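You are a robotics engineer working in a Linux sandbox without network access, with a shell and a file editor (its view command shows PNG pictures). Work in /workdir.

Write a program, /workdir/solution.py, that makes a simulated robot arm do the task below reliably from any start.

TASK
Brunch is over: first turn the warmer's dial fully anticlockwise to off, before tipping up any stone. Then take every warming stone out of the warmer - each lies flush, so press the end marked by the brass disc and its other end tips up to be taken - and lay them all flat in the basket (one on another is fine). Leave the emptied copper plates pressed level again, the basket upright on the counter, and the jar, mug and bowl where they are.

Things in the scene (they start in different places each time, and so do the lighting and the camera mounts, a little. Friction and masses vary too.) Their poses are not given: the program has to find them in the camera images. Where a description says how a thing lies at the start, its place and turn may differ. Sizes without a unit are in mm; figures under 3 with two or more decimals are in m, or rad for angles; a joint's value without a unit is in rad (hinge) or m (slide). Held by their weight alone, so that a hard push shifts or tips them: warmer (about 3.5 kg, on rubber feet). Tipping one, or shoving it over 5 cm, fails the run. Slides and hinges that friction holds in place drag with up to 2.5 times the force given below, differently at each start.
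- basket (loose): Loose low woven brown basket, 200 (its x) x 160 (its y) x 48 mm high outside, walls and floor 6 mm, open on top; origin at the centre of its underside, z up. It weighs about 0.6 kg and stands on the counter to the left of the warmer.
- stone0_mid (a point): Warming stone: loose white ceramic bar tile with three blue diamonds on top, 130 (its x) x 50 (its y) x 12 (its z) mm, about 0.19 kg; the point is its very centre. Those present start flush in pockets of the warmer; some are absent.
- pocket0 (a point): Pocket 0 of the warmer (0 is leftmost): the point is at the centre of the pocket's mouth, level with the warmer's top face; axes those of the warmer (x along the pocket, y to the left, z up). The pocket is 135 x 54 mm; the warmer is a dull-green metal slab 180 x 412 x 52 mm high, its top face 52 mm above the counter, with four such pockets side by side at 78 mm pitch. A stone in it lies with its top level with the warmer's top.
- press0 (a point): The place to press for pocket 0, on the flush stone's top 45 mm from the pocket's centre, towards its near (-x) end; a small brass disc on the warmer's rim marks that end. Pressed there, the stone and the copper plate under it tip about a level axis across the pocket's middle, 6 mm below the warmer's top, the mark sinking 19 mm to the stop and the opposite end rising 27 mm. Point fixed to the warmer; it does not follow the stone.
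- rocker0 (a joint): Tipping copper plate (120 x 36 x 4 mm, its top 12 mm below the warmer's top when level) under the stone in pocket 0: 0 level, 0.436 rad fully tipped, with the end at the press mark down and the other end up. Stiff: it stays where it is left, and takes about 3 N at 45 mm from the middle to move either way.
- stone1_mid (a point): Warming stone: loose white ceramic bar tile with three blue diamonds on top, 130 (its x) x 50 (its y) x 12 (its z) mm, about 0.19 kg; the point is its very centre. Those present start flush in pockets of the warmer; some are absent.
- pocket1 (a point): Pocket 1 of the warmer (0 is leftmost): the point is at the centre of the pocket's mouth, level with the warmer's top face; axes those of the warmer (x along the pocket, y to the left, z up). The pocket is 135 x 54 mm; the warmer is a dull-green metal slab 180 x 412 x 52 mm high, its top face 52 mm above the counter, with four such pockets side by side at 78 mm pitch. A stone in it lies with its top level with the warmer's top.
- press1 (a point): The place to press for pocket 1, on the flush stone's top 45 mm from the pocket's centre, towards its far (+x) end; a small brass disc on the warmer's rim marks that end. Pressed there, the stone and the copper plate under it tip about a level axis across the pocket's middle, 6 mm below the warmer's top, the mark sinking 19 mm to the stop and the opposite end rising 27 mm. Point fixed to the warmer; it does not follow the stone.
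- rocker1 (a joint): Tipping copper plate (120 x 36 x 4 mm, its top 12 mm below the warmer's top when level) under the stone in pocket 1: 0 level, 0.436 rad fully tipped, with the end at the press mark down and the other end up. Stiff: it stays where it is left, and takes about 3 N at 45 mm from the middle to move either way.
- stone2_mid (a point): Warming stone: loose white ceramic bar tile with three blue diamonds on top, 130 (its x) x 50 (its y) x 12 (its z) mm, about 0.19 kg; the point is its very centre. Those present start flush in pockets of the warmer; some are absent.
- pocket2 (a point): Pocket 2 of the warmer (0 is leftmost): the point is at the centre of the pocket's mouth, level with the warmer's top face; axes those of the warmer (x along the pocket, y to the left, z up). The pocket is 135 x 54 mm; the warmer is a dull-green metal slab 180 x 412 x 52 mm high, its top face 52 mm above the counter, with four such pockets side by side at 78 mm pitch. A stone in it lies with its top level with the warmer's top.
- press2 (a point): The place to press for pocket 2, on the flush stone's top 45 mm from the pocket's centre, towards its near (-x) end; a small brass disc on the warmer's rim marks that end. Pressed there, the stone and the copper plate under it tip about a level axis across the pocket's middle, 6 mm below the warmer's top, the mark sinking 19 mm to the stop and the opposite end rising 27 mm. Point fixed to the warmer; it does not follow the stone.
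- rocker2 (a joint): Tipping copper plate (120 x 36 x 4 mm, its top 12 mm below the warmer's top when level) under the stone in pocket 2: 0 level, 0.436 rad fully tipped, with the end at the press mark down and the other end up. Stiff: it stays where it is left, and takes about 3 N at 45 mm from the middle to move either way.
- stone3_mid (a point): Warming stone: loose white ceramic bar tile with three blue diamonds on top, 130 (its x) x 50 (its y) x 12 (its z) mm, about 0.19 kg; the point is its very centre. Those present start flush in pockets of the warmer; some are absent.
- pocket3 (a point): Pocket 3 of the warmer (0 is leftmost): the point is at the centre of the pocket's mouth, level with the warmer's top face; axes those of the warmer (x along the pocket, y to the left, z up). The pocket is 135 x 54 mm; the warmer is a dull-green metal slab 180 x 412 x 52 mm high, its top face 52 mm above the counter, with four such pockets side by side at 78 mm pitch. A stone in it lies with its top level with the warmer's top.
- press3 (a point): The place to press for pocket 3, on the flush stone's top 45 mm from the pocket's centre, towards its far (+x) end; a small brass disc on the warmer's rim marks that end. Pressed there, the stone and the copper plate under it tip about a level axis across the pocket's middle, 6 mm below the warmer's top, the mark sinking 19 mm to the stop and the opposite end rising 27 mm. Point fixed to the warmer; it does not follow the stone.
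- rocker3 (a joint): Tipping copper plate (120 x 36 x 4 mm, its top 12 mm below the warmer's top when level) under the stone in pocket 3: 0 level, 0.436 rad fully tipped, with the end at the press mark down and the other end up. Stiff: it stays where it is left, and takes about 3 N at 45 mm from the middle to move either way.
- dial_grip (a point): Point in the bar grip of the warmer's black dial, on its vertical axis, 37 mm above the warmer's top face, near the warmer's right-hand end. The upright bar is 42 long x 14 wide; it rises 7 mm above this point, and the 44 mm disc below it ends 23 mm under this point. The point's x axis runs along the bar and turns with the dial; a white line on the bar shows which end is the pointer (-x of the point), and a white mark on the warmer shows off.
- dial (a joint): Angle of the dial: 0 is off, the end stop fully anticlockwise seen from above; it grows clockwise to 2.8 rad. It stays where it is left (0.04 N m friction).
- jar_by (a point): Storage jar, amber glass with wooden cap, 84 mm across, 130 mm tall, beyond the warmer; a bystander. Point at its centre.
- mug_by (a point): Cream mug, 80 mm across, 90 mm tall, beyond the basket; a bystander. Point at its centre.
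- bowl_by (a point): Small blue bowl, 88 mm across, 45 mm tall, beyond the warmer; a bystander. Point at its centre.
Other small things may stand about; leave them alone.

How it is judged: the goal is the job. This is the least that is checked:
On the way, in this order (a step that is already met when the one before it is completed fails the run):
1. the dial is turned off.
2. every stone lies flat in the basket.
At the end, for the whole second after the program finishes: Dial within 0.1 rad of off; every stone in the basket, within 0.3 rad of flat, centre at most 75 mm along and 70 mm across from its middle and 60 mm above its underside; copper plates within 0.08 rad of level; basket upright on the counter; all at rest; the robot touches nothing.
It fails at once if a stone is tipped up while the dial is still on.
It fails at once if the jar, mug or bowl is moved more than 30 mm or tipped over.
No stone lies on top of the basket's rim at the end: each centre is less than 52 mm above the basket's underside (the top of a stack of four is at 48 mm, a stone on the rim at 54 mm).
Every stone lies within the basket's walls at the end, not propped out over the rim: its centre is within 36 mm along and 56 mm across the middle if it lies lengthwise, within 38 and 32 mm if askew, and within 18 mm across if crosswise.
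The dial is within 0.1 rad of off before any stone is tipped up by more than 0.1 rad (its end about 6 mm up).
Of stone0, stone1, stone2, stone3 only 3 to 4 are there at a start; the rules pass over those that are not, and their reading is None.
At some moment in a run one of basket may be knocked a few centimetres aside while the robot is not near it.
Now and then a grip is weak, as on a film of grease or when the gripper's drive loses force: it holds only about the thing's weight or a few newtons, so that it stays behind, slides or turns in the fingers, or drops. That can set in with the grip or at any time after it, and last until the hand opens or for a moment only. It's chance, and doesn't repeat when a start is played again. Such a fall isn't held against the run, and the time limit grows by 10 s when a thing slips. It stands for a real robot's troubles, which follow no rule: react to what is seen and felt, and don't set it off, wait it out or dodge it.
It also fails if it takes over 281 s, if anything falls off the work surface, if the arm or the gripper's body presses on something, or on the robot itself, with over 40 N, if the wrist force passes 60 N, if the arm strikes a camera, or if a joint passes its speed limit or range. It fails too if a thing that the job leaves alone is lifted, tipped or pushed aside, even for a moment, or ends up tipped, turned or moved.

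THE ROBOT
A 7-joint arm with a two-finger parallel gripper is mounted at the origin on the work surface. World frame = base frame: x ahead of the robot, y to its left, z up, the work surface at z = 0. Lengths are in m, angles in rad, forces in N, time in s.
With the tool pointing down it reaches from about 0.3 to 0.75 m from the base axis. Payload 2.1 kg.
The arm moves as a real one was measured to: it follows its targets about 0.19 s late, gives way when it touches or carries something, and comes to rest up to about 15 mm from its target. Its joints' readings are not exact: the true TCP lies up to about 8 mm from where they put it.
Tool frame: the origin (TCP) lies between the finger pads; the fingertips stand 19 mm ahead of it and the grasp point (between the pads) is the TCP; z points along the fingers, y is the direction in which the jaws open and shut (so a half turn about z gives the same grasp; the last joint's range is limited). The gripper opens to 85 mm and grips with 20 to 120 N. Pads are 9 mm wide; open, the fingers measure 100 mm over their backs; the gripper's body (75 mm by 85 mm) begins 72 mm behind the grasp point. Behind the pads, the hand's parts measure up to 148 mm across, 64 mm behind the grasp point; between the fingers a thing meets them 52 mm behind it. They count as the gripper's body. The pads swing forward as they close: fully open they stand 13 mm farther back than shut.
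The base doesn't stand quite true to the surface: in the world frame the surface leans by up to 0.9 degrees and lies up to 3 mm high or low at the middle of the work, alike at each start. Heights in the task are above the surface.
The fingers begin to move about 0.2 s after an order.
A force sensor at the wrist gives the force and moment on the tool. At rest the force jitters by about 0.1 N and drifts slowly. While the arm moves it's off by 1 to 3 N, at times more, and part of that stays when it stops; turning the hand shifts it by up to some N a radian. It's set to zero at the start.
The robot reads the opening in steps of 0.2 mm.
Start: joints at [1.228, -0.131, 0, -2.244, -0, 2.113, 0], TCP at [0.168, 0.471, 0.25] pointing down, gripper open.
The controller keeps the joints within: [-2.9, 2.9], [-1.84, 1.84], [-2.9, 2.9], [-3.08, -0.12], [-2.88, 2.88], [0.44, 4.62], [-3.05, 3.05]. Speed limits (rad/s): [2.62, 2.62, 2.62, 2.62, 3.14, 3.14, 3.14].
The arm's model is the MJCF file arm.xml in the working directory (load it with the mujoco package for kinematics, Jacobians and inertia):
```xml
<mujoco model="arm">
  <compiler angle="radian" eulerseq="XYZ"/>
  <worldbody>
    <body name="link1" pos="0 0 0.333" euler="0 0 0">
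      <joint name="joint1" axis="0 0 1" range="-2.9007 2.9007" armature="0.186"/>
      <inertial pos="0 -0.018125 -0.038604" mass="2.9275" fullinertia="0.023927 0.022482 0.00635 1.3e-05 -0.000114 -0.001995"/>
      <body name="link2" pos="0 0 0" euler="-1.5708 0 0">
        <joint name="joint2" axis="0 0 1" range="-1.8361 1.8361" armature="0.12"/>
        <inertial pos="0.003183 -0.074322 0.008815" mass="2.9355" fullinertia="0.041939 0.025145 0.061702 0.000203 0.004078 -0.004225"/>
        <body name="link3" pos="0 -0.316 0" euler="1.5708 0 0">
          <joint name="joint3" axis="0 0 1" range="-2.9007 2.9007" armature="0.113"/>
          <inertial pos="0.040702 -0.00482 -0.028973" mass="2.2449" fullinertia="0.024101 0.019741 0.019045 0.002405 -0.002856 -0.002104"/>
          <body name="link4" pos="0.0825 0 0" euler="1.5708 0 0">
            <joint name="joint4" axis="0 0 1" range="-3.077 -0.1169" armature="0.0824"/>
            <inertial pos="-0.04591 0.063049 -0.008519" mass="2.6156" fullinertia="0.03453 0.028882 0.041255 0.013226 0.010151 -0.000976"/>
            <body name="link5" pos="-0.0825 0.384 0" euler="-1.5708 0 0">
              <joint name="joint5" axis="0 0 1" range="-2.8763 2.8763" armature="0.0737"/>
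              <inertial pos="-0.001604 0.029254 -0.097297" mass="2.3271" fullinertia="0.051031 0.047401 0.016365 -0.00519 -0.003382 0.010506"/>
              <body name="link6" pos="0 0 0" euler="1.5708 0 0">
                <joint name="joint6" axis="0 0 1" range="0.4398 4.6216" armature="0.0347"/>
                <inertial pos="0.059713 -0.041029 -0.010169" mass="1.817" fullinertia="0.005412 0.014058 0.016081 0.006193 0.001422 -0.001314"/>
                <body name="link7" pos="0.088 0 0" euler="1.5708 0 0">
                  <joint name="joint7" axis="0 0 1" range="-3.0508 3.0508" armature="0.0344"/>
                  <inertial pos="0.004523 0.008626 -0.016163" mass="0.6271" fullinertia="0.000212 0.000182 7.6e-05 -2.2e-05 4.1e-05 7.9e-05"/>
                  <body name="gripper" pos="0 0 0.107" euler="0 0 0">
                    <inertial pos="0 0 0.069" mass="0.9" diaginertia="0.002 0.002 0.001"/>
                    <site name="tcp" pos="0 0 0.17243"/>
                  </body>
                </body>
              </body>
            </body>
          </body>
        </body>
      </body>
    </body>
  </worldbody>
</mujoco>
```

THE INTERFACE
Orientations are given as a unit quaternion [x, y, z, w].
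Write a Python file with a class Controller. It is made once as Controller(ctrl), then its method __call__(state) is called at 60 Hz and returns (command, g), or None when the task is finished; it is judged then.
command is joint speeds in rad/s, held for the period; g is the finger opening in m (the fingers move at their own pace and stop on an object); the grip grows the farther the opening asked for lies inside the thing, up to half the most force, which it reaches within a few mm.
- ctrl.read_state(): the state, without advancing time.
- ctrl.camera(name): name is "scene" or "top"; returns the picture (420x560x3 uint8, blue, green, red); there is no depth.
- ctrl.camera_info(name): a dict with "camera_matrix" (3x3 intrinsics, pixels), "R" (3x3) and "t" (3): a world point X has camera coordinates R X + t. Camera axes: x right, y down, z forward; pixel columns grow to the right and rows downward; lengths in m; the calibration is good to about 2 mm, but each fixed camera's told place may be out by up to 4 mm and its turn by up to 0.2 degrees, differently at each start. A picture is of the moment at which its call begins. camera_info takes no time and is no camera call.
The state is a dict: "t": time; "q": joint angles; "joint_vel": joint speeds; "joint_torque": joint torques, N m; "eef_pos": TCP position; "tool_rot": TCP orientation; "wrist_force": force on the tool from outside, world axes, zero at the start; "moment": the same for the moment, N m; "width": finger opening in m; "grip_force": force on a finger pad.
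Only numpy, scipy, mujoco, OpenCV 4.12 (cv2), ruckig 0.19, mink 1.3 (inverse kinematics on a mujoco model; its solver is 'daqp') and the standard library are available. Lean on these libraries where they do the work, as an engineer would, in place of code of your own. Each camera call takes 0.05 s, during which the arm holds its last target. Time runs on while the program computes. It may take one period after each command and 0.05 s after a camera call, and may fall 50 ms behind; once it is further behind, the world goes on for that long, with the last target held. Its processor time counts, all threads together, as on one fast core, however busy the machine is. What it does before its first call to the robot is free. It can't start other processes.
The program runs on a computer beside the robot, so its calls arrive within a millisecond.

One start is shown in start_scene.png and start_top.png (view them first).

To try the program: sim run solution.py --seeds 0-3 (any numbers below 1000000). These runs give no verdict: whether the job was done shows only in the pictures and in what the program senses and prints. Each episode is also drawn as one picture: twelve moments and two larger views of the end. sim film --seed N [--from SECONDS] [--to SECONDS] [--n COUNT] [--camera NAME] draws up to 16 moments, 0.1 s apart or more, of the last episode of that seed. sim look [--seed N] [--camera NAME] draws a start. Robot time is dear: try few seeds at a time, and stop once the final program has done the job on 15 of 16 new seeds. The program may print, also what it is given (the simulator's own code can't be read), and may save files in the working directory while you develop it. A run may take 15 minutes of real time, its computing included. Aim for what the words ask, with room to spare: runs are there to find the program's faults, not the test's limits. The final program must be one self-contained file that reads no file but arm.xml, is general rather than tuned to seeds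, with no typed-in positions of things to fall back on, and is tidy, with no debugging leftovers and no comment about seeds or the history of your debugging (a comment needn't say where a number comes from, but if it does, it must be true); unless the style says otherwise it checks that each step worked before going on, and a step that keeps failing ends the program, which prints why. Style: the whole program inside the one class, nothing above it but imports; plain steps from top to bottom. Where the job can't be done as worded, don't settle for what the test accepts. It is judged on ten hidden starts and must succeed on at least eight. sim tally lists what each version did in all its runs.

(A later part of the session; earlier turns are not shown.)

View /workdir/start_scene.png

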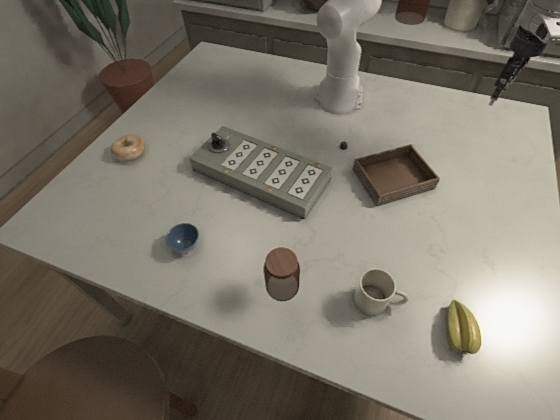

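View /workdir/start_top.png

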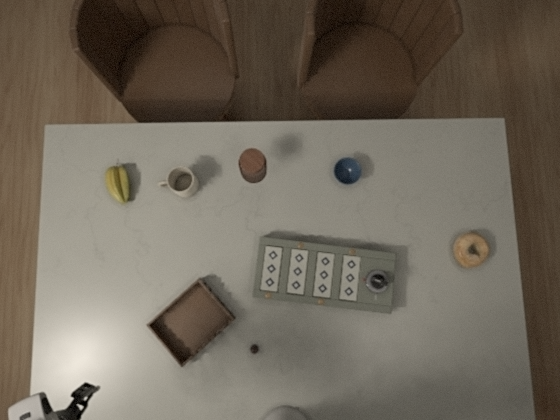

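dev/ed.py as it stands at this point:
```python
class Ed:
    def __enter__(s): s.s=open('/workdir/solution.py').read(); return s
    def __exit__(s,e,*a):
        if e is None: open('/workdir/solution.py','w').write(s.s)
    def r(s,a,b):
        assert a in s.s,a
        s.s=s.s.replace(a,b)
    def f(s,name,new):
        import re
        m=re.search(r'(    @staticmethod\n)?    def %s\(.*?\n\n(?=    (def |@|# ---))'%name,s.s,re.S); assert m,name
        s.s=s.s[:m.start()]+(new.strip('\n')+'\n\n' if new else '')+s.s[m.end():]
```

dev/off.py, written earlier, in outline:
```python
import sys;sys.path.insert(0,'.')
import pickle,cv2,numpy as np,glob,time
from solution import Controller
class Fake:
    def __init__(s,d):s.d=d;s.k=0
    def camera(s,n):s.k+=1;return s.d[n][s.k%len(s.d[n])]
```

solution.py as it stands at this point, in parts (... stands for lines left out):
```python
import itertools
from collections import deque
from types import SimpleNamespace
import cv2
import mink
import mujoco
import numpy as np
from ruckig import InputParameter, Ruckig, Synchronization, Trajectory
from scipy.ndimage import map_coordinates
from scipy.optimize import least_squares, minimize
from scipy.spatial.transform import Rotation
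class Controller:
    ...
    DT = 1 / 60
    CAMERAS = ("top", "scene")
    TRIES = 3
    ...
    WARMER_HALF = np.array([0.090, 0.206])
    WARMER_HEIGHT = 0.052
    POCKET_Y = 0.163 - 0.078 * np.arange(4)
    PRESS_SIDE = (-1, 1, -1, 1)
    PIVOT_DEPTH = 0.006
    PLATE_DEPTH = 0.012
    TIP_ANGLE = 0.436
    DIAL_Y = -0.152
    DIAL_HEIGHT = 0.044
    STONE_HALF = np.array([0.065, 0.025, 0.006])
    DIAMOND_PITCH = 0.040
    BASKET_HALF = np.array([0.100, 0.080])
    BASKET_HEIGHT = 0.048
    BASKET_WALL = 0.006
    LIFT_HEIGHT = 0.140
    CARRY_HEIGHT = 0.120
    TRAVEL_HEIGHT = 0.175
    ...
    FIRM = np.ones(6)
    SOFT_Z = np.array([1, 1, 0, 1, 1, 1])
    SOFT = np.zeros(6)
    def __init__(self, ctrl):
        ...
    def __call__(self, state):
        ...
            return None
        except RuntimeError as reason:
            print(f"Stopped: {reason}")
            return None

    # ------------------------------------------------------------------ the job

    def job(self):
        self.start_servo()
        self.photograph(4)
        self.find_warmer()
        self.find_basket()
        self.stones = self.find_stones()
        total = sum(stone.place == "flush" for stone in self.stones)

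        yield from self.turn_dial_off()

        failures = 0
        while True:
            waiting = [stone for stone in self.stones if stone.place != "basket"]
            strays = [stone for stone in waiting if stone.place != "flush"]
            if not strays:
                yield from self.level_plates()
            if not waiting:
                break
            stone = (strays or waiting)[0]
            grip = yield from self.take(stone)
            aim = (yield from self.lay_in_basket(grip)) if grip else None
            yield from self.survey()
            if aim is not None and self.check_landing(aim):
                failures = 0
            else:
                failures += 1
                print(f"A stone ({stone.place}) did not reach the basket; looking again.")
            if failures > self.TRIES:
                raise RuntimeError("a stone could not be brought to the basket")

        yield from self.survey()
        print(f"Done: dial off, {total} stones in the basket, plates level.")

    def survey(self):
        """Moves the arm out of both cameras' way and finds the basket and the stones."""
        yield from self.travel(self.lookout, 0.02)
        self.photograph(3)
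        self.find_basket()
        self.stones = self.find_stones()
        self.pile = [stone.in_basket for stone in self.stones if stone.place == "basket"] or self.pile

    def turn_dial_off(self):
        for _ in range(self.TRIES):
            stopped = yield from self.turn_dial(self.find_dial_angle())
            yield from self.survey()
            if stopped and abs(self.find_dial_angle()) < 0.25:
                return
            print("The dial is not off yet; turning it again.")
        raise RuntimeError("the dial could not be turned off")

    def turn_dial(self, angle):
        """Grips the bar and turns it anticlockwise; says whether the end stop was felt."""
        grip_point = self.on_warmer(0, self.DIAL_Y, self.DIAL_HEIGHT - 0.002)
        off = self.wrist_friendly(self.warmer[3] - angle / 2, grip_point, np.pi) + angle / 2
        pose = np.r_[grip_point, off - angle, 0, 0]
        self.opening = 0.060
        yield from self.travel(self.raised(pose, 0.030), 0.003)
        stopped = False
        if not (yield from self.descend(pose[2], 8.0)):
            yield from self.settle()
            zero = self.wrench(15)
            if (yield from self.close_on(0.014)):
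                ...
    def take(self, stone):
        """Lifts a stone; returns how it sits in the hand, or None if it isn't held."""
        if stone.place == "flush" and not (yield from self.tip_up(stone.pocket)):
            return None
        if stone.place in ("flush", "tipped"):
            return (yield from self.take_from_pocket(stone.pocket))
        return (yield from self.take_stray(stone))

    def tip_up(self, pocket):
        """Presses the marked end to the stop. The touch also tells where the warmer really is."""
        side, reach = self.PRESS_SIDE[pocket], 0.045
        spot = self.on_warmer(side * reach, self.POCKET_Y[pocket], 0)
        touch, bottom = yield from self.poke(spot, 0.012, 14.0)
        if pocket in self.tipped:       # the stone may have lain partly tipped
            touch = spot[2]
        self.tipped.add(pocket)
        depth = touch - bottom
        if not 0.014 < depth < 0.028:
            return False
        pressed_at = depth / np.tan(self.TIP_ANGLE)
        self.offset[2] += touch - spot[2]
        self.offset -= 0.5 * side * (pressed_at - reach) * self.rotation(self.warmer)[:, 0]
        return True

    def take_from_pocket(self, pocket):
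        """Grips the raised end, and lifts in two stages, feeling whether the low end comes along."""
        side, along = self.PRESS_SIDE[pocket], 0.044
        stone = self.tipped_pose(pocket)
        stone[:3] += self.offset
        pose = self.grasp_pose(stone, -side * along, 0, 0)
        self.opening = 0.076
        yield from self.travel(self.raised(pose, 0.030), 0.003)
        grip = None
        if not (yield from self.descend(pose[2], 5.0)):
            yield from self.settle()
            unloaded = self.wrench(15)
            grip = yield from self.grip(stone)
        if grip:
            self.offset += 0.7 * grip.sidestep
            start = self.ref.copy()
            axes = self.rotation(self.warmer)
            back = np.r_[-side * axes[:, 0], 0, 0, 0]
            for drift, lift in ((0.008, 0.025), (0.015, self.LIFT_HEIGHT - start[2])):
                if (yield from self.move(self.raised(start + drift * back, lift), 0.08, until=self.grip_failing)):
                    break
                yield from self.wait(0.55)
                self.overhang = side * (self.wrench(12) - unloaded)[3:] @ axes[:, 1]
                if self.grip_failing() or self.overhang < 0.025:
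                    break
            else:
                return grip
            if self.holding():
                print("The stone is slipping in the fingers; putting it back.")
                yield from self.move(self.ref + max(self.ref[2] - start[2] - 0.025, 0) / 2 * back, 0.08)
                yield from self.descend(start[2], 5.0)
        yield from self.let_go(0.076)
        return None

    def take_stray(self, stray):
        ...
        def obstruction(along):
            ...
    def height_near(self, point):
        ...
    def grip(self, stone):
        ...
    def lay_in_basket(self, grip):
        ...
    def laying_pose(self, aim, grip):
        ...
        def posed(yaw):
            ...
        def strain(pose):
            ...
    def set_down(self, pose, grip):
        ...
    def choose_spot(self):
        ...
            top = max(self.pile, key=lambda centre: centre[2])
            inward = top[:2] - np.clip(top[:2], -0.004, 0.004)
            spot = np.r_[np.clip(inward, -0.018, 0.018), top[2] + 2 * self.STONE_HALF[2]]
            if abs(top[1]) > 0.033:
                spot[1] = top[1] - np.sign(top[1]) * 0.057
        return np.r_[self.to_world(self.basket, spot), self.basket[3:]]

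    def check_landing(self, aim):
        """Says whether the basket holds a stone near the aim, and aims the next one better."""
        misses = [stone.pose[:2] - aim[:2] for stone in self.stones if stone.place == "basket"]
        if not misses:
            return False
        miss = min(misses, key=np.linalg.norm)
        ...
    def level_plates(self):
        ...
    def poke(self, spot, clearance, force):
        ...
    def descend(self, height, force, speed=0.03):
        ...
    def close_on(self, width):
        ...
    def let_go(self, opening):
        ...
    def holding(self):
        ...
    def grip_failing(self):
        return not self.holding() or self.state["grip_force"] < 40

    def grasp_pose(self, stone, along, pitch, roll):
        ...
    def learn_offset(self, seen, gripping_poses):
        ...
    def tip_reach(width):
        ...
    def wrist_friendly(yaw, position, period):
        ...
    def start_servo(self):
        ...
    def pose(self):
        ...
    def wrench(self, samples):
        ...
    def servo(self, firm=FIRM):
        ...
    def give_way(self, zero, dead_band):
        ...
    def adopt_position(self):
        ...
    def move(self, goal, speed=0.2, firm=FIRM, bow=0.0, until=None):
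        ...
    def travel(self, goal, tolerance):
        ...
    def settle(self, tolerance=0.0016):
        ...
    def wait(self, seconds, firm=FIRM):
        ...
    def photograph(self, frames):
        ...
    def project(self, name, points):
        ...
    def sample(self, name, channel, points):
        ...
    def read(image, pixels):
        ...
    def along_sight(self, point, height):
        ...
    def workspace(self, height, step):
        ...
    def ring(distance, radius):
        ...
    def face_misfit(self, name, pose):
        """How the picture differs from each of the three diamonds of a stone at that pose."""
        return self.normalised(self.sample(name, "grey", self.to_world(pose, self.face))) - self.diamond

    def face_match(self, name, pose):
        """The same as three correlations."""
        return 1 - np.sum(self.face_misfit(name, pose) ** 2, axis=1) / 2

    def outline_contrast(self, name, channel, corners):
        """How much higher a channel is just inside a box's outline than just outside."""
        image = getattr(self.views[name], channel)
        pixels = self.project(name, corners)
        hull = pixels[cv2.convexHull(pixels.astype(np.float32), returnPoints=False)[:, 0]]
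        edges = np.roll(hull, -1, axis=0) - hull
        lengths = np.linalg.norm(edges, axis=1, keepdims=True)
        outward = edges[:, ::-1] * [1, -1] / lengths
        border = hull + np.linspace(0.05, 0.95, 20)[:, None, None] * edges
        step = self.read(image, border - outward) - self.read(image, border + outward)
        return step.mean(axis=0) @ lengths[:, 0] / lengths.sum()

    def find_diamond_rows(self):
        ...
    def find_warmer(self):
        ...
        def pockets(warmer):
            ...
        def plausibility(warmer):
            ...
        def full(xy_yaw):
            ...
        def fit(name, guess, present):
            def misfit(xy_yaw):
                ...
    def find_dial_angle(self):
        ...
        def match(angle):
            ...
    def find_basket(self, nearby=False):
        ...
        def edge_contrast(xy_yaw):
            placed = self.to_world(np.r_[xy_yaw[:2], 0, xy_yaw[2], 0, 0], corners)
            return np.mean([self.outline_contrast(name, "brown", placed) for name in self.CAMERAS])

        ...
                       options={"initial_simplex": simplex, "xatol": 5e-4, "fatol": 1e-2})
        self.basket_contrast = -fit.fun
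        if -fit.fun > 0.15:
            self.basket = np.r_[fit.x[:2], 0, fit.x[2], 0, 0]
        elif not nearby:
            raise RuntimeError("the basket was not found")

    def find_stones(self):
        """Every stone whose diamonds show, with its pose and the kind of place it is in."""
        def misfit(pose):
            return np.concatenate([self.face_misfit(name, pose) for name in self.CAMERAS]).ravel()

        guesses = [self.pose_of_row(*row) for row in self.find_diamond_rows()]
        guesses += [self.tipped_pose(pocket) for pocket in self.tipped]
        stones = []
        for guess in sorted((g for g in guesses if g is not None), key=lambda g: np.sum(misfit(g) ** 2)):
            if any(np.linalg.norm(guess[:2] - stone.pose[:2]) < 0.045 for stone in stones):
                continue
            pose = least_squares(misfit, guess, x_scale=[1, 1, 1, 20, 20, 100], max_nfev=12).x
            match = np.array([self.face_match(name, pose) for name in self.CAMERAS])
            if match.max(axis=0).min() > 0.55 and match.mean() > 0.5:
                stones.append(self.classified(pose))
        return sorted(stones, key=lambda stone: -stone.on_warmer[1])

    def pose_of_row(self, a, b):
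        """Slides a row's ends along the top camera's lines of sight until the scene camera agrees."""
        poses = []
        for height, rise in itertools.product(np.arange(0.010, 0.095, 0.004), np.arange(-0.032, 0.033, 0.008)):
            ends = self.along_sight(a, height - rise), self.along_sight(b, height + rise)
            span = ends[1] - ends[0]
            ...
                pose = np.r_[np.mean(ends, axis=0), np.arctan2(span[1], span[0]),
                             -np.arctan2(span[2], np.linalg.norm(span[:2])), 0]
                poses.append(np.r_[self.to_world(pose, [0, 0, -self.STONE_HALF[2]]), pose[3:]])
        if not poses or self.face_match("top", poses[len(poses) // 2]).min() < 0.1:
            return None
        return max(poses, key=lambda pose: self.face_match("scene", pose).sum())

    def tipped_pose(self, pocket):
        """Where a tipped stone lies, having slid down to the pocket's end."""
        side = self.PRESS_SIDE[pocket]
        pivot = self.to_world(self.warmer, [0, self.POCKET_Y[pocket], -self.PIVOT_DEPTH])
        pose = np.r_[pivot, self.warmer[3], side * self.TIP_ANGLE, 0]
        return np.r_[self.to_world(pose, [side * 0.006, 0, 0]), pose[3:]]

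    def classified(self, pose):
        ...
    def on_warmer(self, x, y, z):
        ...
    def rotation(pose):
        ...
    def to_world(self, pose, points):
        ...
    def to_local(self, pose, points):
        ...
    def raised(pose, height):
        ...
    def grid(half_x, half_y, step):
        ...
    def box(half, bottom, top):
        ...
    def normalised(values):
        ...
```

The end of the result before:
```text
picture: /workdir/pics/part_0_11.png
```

```bash
cd /workdir/dev; python - <<'E'
from ed import Ed
with Ed() as e:
    e.r('"grip_force"] < 40','"grip_force"] < 54')
    e.r('self.overhang < 0.025','self.overhang < 0.035')
    e.f('job','''
    def job(self):
        self.start_servo()
        self.photograph(4)
        self.find_warmer()
        self.find_basket()
        self.total = len(self.find_marked_stones())

        yield from self.turn_dial_off()

        failures = 0
        while waiting := [stone for stone in self.stones if stone.place != "basket"]:
            strays = [stone for stone in waiting if stone.place == "stray"]
            if not strays:
                yield from self.level_plates()
            laid = self.count_laid()
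            grip = yield from self.take((strays or waiting)[0])
            aim = (yield from self.lay_in_basket(grip)) if grip else None
            yield from self.survey()
            if self.count_laid() > laid:
                failures = 0
                self.learn_from_landing(aim)
            else:
                failures += 1
                if failures > self.TRIES:
                    raise RuntimeError("a stone could not be brought to the basket")
                print("The stone did not reach the basket; trying again.")

        yield from self.level_plates()
        yield from self.survey()
        if self.count_laid() < self.total or any(stone.place != "basket" for stone in self.stones):
            raise RuntimeError(f"only {self.count_laid()} of {self.total} stones are seen in the basket")
        print(f"Done: dial off, {self.total} stones in the basket, plates level.")
''')
    e.f('survey','''
    def survey(self):
        """Moves the arm out of both cameras' way, finds the basket and accounts for the stones."""
        def missing():
            return self.total - self.count_laid() - sum(stone.place != "basket" for stone in self.stones)

        def astray():
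            return any(stone.place == "stray" for stone in self.stones)

        yield from self.travel(self.lookout, 0.02)
        self.photograph(3)
        self.find_basket()
        self.stones = self.find_marked_stones()
        while missing() > 0 and not astray() and (stone := self.find_blank_stone(self.stones)):
            self.stones.append(stone)
        self.pile = [stone.in_basket for stone in self.stones if stone.place == "basket"] or self.pile
        if astray():        # in falling it may have struck any bare plate
            self.tipped |= set(range(4)) - {stone.pocket for stone in self.stones}

    def count_laid(self):
        """How many stones the basket holds, from the height of the uppermost ones."""
        heights = [stone.in_basket[2] - self.BASKET_WALL for stone in self.stones if stone.place == "basket"]
        return sum(max(int(np.ceil((height - 0.002) / (2 * self.STONE_HALF[2]))), 1) for height in heights)
''')
    e.r('def find_stones(self)','def find_marked_stones(self)')
    e.r('for pocket in self.tipped]','for pocket in range(4)]')
    e.f('check_landing','''
    def learn_from_landing(self, aim):
        """Aims the next stone better by how far this one missed."""
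        for stone in self.stones:
            if aim is not None and np.linalg.norm(miss := stone.pose[:2] - aim[:2]) < 0.015:
                self.basket_offset -= 0.5 * miss
''')
    e.r('self.tip_up(stone.pocket)','self.tip_up(stone)')
    e.r('def tip_up(self, pocket)','def tip_up(self, stone)')
    e.r('''        side, reach = self.PRESS_SIDE[pocket], 0.045
        spot = self.on_warmer(side * reach, self.POCKET_Y[pocket], 0)''','''        side, reach = self.PRESS_SIDE[stone.pocket], 0.045
        spot = self.on_warmer(side * reach, self.POCKET_Y[stone.pocket], 0)''')
    e.r('''        if pocket in self.tipped:       # the stone may have lain partly tipped
            touch = spot[2]
        self.tipped.add(pocket)''','''        if abs(stone.pose[4]) > 0.05:       # it lay partly tipped already
            touch = spot[2]
        self.tipped.add(stone.pocket)''')
    e.f('outline_contrast','''
    def edge_steps(self, name, channel, corners):
        """How much higher a channel is just inside the corners' outline than just outside, along each edge."""
        image = getattr(self.views[name], channel)
        pixels = self.project(name, corners)
        hull = pixels[cv2.convexHull(pixels.astype(np.float32), returnPoints=False)[:, 0]]
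        edges = np.roll(hull, -1, axis=0) - hull
        lengths = np.linalg.norm(edges, axis=1)
        outward = edges[:, ::-1] * [1, -1] / lengths[:, None]
        border = hull + np.linspace(0.05, 0.95, 20)[:, None, None] * edges
        return self.read(image, border - 0.9 * outward) - self.read(image, border + 0.9 * outward), lengths
''')
    e.r('''            return np.mean([self.outline_contrast(name, "brown", placed) for name in self.CAMERAS])
''','''            outlines = [self.edge_steps(name, "brown", placed) for name in self.CAMERAS]
            return np.mean([np.average(steps.mean(axis=0), weights=lengths) for steps, lengths in outlines])
''')
    e.r('''    def tipped_pose(self''','''    def find_blank_stone(self, known):
        """A stone that has fallen face down, by its outline; None if there is none."""
        top_face = self.box(self.STONE_HALF, 0, self.STONE_HALF[2])[1::2]

        def outline(name, pose):
            steps, lengths = self.edge_steps(name, "grey", self.to_world(pose, top_face))
            return np.average((steps / (np.abs(steps) + 0.12)).mean(axis=0), weights=np.sqrt(lengths))

        def both(pose):
            return np.mean([outline(name, pose) for name in self.CAMERAS])

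        fits = []
        for ends in self.find_white_bars(known):
            guess = max(self.poses_in_sight(*ends, tolerance=0.02), key=both)
            simplex = np.vstack([guess, guess + np.diag([0.003, 0.003, 0.003, 0.04, 0.06, 0.1])])
            fits.append(minimize(lambda pose: -both(pose), guess, method="Nelder-Mead",
                                 options={"initial_simplex": simplex, "maxfev": 250}))
        best = min(fits, key=lambda fit: fit.fun, default=None)
        self.blank_fits = [round(-fit.fun, 2) for fit in fits]
        return self.classified(best.x) if best and -best.fun > 0.3 else None

    def find_white_bars(self, known):
        """The likeliest white rectangles of a stone's size in the top picture, each as a row's end points."""
        step, height = 0.002, 0.035
        counter = self.workspace(height, 0.02)
        counter_grey, counter_warmth = (np.median(self.sample("top", c, counter)) for c in ("grey", "warmth"))
        square = self.grid(0.52, 0.52, step)
        bars = []
        for yaw in np.arange(0, np.pi, 0.07):
            frame = np.array([0.47, 0.1, height, yaw, 0, 0])
            points = self.to_world(frame, square)
            pixels = self.project("top", points).astype(np.float32)
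            grey, warmth = (cv2.remap(image, pixels, None, cv2.INTER_LINEAR)
                            for image in (self.views["top"].grey, self.views["top"].warmth))
            sides = []
            for axis, half, span in ((0, 32, (21, 1)), (1, 12, (1, 55))):
                rise = np.roll(grey, -2, axis) - np.roll(grey, 1, axis)
                rise = cv2.blur(rise / (np.abs(rise) + 0.12), span)
                slack = np.ones((9, 1) if axis == 0 else (1, 3))
                sides += [np.roll(cv2.dilate(rise, slack), half, axis), np.roll(cv2.dilate(-rise, slack), 1 - half, axis)]
            white = (grey > counter_grey - 0.35) & (warmth < counter_warmth + 0.08)
            score = (np.mean(sides, axis=0) + np.min(sides, axis=0)) * (cv2.blur(white.astype(np.float32), (19, 55)) > 0.7)
            score[points[..., 0] > 0.85] = 0
            for stone in known:
                if stone.place != "basket":
                    score[np.linalg.norm(points[..., :2] - stone.pose[:2], axis=-1) < 0.035] = 0
                else:
                    score[np.linalg.norm(points[..., :2] - stone.pose[:2], axis=-1) < 0.035] = 0
            peak = np.unravel_index(np.argmax(score), score.shape)
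            bars.append((score[peak], np.r_[points[peak], frame[3:]]))
        bars = sorted((bar for bar in bars if bar[0] > 0.3), key=lambda bar: -bar[0])[:3]
        self.bar_scores = [round(float(b[0]), 2) for b in bars]
        return [self.to_world(pose, np.outer([-1, 1], [self.DIAMOND_PITCH, 0, 0])) for _, pose in bars]

    def tipped_pose(self''')
    e.f('pose_of_row','''
    def poses_in_sight(self, a, b, tolerance):
        """The poses of a stone whose outer diamonds the top camera would see at a and b."""
        poses = []
        for height, rise in itertools.product(np.arange(0.010, 0.095, 0.004), np.arange(-0.032, 0.033, 0.008)):
            ends = self.along_sight(a, height - rise), self.along_sight(b, height + rise)
            span = ends[1] - ends[0]
            if abs(np.linalg.norm(span) - 2 * self.DIAMOND_PITCH) < tolerance and height > 1.5 * abs(rise):
                pose = np.r_[np.mean(ends, axis=0), np.arctan2(span[1], span[0]),
                             -np.arctan2(span[2], np.linalg.norm(span[:2])), 0]
                poses.append(np.r_[self.to_world(pose, [0, 0, -self.STONE_HALF[2]]), pose[3:]])
        return poses
''')
    e.r('''        guesses = [self.pose_of_row(*row) for row in self.find_diamond_rows()]
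        guesses += [self.tipped_pose(pocket) for pocket in range(4)]
''','''        guesses = [self.tipped_pose(pocket) for pocket in range(4)]
        for ends in self.find_diamond_rows():
            poses = self.poses_in_sight(*ends, tolerance=0.008)
            if poses and self.face_match("top", poses[len(poses) // 2]).min() > 0.1:
                guesses.append(max(poses, key=lambda pose: self.face_match("scene", pose).sum()))
''')
    e.r('sorted((g for g in guesses if g is not None), key=lambda g: np.sum(misfit(g) ** 2))','sorted(guesses, key=lambda pose: np.sum(misfit(pose) ** 2))')
E
sed -i 's/find_stones/find_marked_stones/g' off.py off2.py
cat > off3.py <<'E'
import sys;sys.path.insert(0,'.');sys.path.insert(0,'dev')
from off import *
for f in sys.argv[1:]:
    L,P=pickle.load(open(f,'rb'));print(f)
    c=Controller(Fake(P[0][2]));c.photograph(1);c.find_warmer()
    for t,ph,d in P[2:-1]:
        if 'lay' in ph: continue
        c.ctrl=Fake(d);c.photograph(1);c.find_basket();S=c.find_marked_stones()
        fm=lambda s:s and (s.place,str((s.in_basket*1e3).round()),str(np.r_[s.pose[3]%np.pi,s.pose[4:]].round(2)))
        T=time.time();b=c.find_blank_stone(S);print('  %.0f all known: %.1fs'%(t,time.time()-T),fm(b),c.bar_scores,np.array(c.blank_fits))
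        for s in S:
            if s.place!='flush':
                b=c.find_blank_stone([x for x in S if x is not s]);print('       ',fm(s),'->',fm(b),c.bar_scores,np.array(c.blank_fits))
E
cd ..; export OMP_NUM_THREADS=1; ls dev/old/log* | xargs -P4 -I{} sh -c 'python dev/off3.py {} > {}.txt 2>&1'; cat dev/old/*.txt; rm dev/old/*.txt
```

```text
dev/old/log_472_174.pkl
  42 all known: 1.9s ('stray', '[-248.  447.   46.]', '[ 1.31 -0.04  0.02]') [0.95, 0.89, 0.89] [0.44 0.57 0.45]
        ('stray', '[-157.  354.   51.]', '[ 2.9  -0.2   0.01]') -> ('stray', '[-156.  354.   48.]', '[ 2.9  -0.16 -0.01]') [0.99, 0.99, 0.91] [0.71 0.71 0.42]
  62 all known: 1.9s ('basket', '[28.  5.  9.]', '[2.67 0.08 0.12]') [0.95, 0.93, 0.93] [0.39 0.39 0.55]
        ('basket', '[-4.  4. 12.]', '[ 2.62 -0.    0.  ]') -> ('basket', '[-3.  3. 11.]', '[ 2.62 -0.01  0.02]') [1.72, 1.7, 1.51] [0.85 0.85 0.85]
  95 all known: 1.7s ('basket', '[-31.  -4.  27.]', '[2.68 0.13 0.11]') [0.96, 0.96, 0.91] [0.34 0.63 0.39]
        ('basket', '[ 0. -2. 24.]', '[ 2.62 -0.    0.  ]') -> ('basket', '[ 1. -3. 23.]', '[ 2.62 -0.01  0.02]') [1.71, 1.69, 1.57] [0.86 0.86 0.66]
  128 all known: 1.3s ('stray', '[24. -1. 17.]', '[2.45 0.29 0.13]') [1.03, 0.97, 0.94] [0.41 0.43 0.39]
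        ('basket', '[-6.  5. 36.]', '[ 2.61 -0.    0.  ]') -> ('basket', '[-5.  4. 35.]', '[ 2.62 -0.01  0.01]') [1.48, 1.44, 1.4] [0.76 0.76 0.64]
dev/old/log_479_068.pkl
  45 all known: 1.9s ('stray', '[-41.  11.  32.]', '[ 2.01  0.31 -0.04]') [0.87, 0.87, 0.85] [0.45 0.48 0.47]
        ('basket', '[-8.  9. 13.]', '[ 2.06 -0.    0.  ]') -> ('basket', '[-7.  9. 12.]', '[ 2.06 -0.03  0.01]') [1.66, 1.65, 1.4] [0.84 0.84 0.84]
  77 all known: 1.5s ('stray', '[-33.   2.  27.]', '[ 2.17  0.17 -0.03]') [0.94, 0.93, 0.92] [0.46 0.55 0.46]
        ('basket', '[-6.  3. 25.]', '[ 2.09 -0.    0.01]') -> ('basket', '[-5.  3. 24.]', '[ 2.1  -0.02  0.02]') [1.47, 1.44, 1.44] [0.82 0.82 0.82]
  107 all known: 1.3s ('stray', '[-2. -2. 38.]', '[2.16 0.24 0.03]') [0.97, 0.97, 0.92] [0.69 0.69 0.69]
        ('stray', '[-33.  -4.  47.]', '[ 2.09 -0.17 -0.  ]') -> ('stray', '[-36.  -4.  46.]', '[2.06 0.08 0.03]') [1.46, 1.45, 1.25] [0.77 0.77 0.77]
  120 all known: 1.3s ('stray', '[-2.  1. 38.]', '[2.11 0.25 0.01]') [0.96, 0.95, 0.92] [0.71 0.71 0.71]
        ('stray', '[-32.   1.  47.]', '[ 2.04 -0.17  0.01]') -> ('stray', '[-35.   2.  46.]', '[2.03 0.09 0.02]') [1.47, 1.43, 1.32] [0.77 0.53 0.77]
dev/old/log_503_073.pkl
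  41 all known: 1.9s ('stray', '[-304. -426.   44.]', '[ 1.19 -0.04  0.13]') [0.8, 0.8, 0.74] [0.41 0.57 0.58]
        ('stray', '[-199. -146.    8.]', '[2.84 0.   0.01]') -> ('stray', '[-199. -146.    4.]', '[2.84 0.01 0.04]') [1.19, 1.17, 0.84] [0.65 0.65 0.43]
  55 all known: 1.9s ('stray', '[-305. -425.   42.]', '[ 1.17 -0.04  0.08]') [0.81, 0.76, 0.76] [0.41 0.57 0.57]
        ('stray', '[-205. -149.    7.]', '[ 2.82  0.   -0.01]') -> ('stray', '[-205. -149.    5.]', '[2.81 0.01 0.01]') [1.2, 1.07, 0.96] [0.65 0.65 0.65]
  74 all known: 1.9s ('stray', '[-30.   7.   4.]', '[ 0.51 -0.33  0.17]') [1.02, 0.98, 0.97] [0.46 0.56 0.48]
        ('basket', '[-8. -0. 14.]', '[ 0.69 -0.    0.  ]') -> ('basket', '[-7.  1. 11.]', '[0.72 0.04 0.04]') [1.72, 1.65, 1.64] [0.87 0.87 0.87]
  107 all known: 1.7s ('stray', '[-43.   8.  21.]', '[0.76 0.01 0.01]') [0.97, 0.95, 0.95] [0.47 0.49 0.48]
        ('basket', '[-6.  6. 25.]', '[ 0.76 -0.    0.  ]') -> ('basket', '[-6.  6. 24.]', '[ 0.77 -0.    0.02]') [1.65, 1.6, 1.46] [0.84 0.84 0.84]
  138 all known: 1.4s ('basket', '[-32.  -5.  38.]', '[0.7  0.02 0.07]') [1.06, 1.01, 0.98] [0.54 0.54 0.54]
        ('basket', '[ 3. -7. 38.]', '[ 0.73 -0.   -0.  ]') -> ('basket', '[ 5. -7. 38.]', '[0.75 0.04 0.07]') [1.26, 1.21, 1.17] [0.8  0.8  0.58]
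dev/old/log_536_113.pkl
  40 all known: 1.6s ('basket', '[-9.  2. 14.]', '[0.4  0.01 0.04]') [1.65, 1.63, 1.51] [0.85 0.85 0.85]
  72 all known: 1.5s ('stray', '[-25. -16.  42.]', '[ 0.21 -0.47  0.16]') [1.02, 0.99, 0.97] [0.62 0.61 0.61]
        ('basket', '[ 6. -7. 27.]', '[ 0.38  0.   -0.  ]') -> ('basket', '[  5. -10.  34.]', '[0.43 0.12 0.  ]') [1.49, 1.47, 1.35] [0.78 0.78 0.78]
  103 all known: 1.3s ('stray', '[ 10. -17.  41.]', '[0.58 0.29 0.22]') [0.99, 0.95, 0.91] [0.59 0.59 0.59]
        ('stray', '[-31. -24.  48.]', '[ 0.32 -0.18  0.  ]') -> ('stray', '[-31. -23.  46.]', '[0.29 0.14 0.04]') [1.39, 1.36, 1.17] [0.75 0.75 0.68]
  120 all known: 1.3s ('stray', '[-32.   9.  21.]', '[ 0.2  -0.24  0.09]') [0.97, 0.95, 0.91] [0.65 0.55 0.54]
        ('basket', '[-1. -1. 39.]', '[ 0.4  0.  -0. ]') -> ('basket', '[ 0. -0. 39.]', '[0.4  0.02 0.03]') [1.51, 1.48, 1.42] [0.82 0.82 0.7 ]
dev/old/log_557_149.pkl
  44 all known: 2.0s ('stray', '[-34.   3.  14.]', '[1.73 0.18 0.06]') [1.04, 1.0, 1.0] [0.4  0.41 0.54]
        ('basket', '[-6.  3. 14.]', '[ 1.66 -0.    0.  ]') -> ('basket', '[-6.  3. 11.]', '[ 1.65 -0.02  0.08]') [1.69, 1.68, 1.57] [0.85 0.51 0.85]
dev/old/log_586_192.pkl
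  41 all known: 2.3s ('stray', '[-33.  -4.  17.]', '[ 2.04  0.18 -0.03]') [0.98, 0.97, 0.95] [0.56 0.5  0.55]
        ('basket', '[-6. -9. 16.]', '[ 1.99 -0.    0.  ]') -> ('basket', '[-5. -9. 14.]', '[ 1.99 -0.02  0.05]') [1.73, 1.71, 1.62] [0.86 0.86 0.86]
  74 all known: 1.9s ('basket', '[14.  2. 24.]', '[2.16 0.02 0.05]') [0.92, 0.91, 0.88] [0.38 0.53 0.38]
        ('basket', '[-12.   1.  28.]', '[2.15 0.   0.  ]') -> ('basket', '[-11.   2.  25.]', '[ 2.14 -0.02  0.04]') [1.27, 1.25, 1.06] [0.78 0.78 0.78]
  103 all known: 1.6s ('stray', '[-243.  181.    4.]', '[ 2.62 -0.    0.08]') [1.31, 1.22, 0.99] [0.69 0.69 0.69]
        ('basket', '[-12.   1.  27.]', '[ 2.13 -0.01  0.  ]') -> ('basket', '[-11.   2.  25.]', '[ 2.14 -0.02  0.04]') [1.31, 1.28, 1.26] [0.69 0.79 0.79]
  138 all known: 1.3s ('stray', '[-243.  181.    4.]', '[ 2.62 -0.    0.08]') [1.31, 1.22, 0.99] [0.68 0.36 0.68]
        ('basket', '[-10.  -0.  40.]', '[2.14 0.   0.  ]') -> ('basket', '[-9. -0. 38.]', '[ 2.16 -0.02  0.06]') [1.34, 1.31, 1.27] [0.77 0.68 0.77]
dev/old/log_635_111.pkl
```

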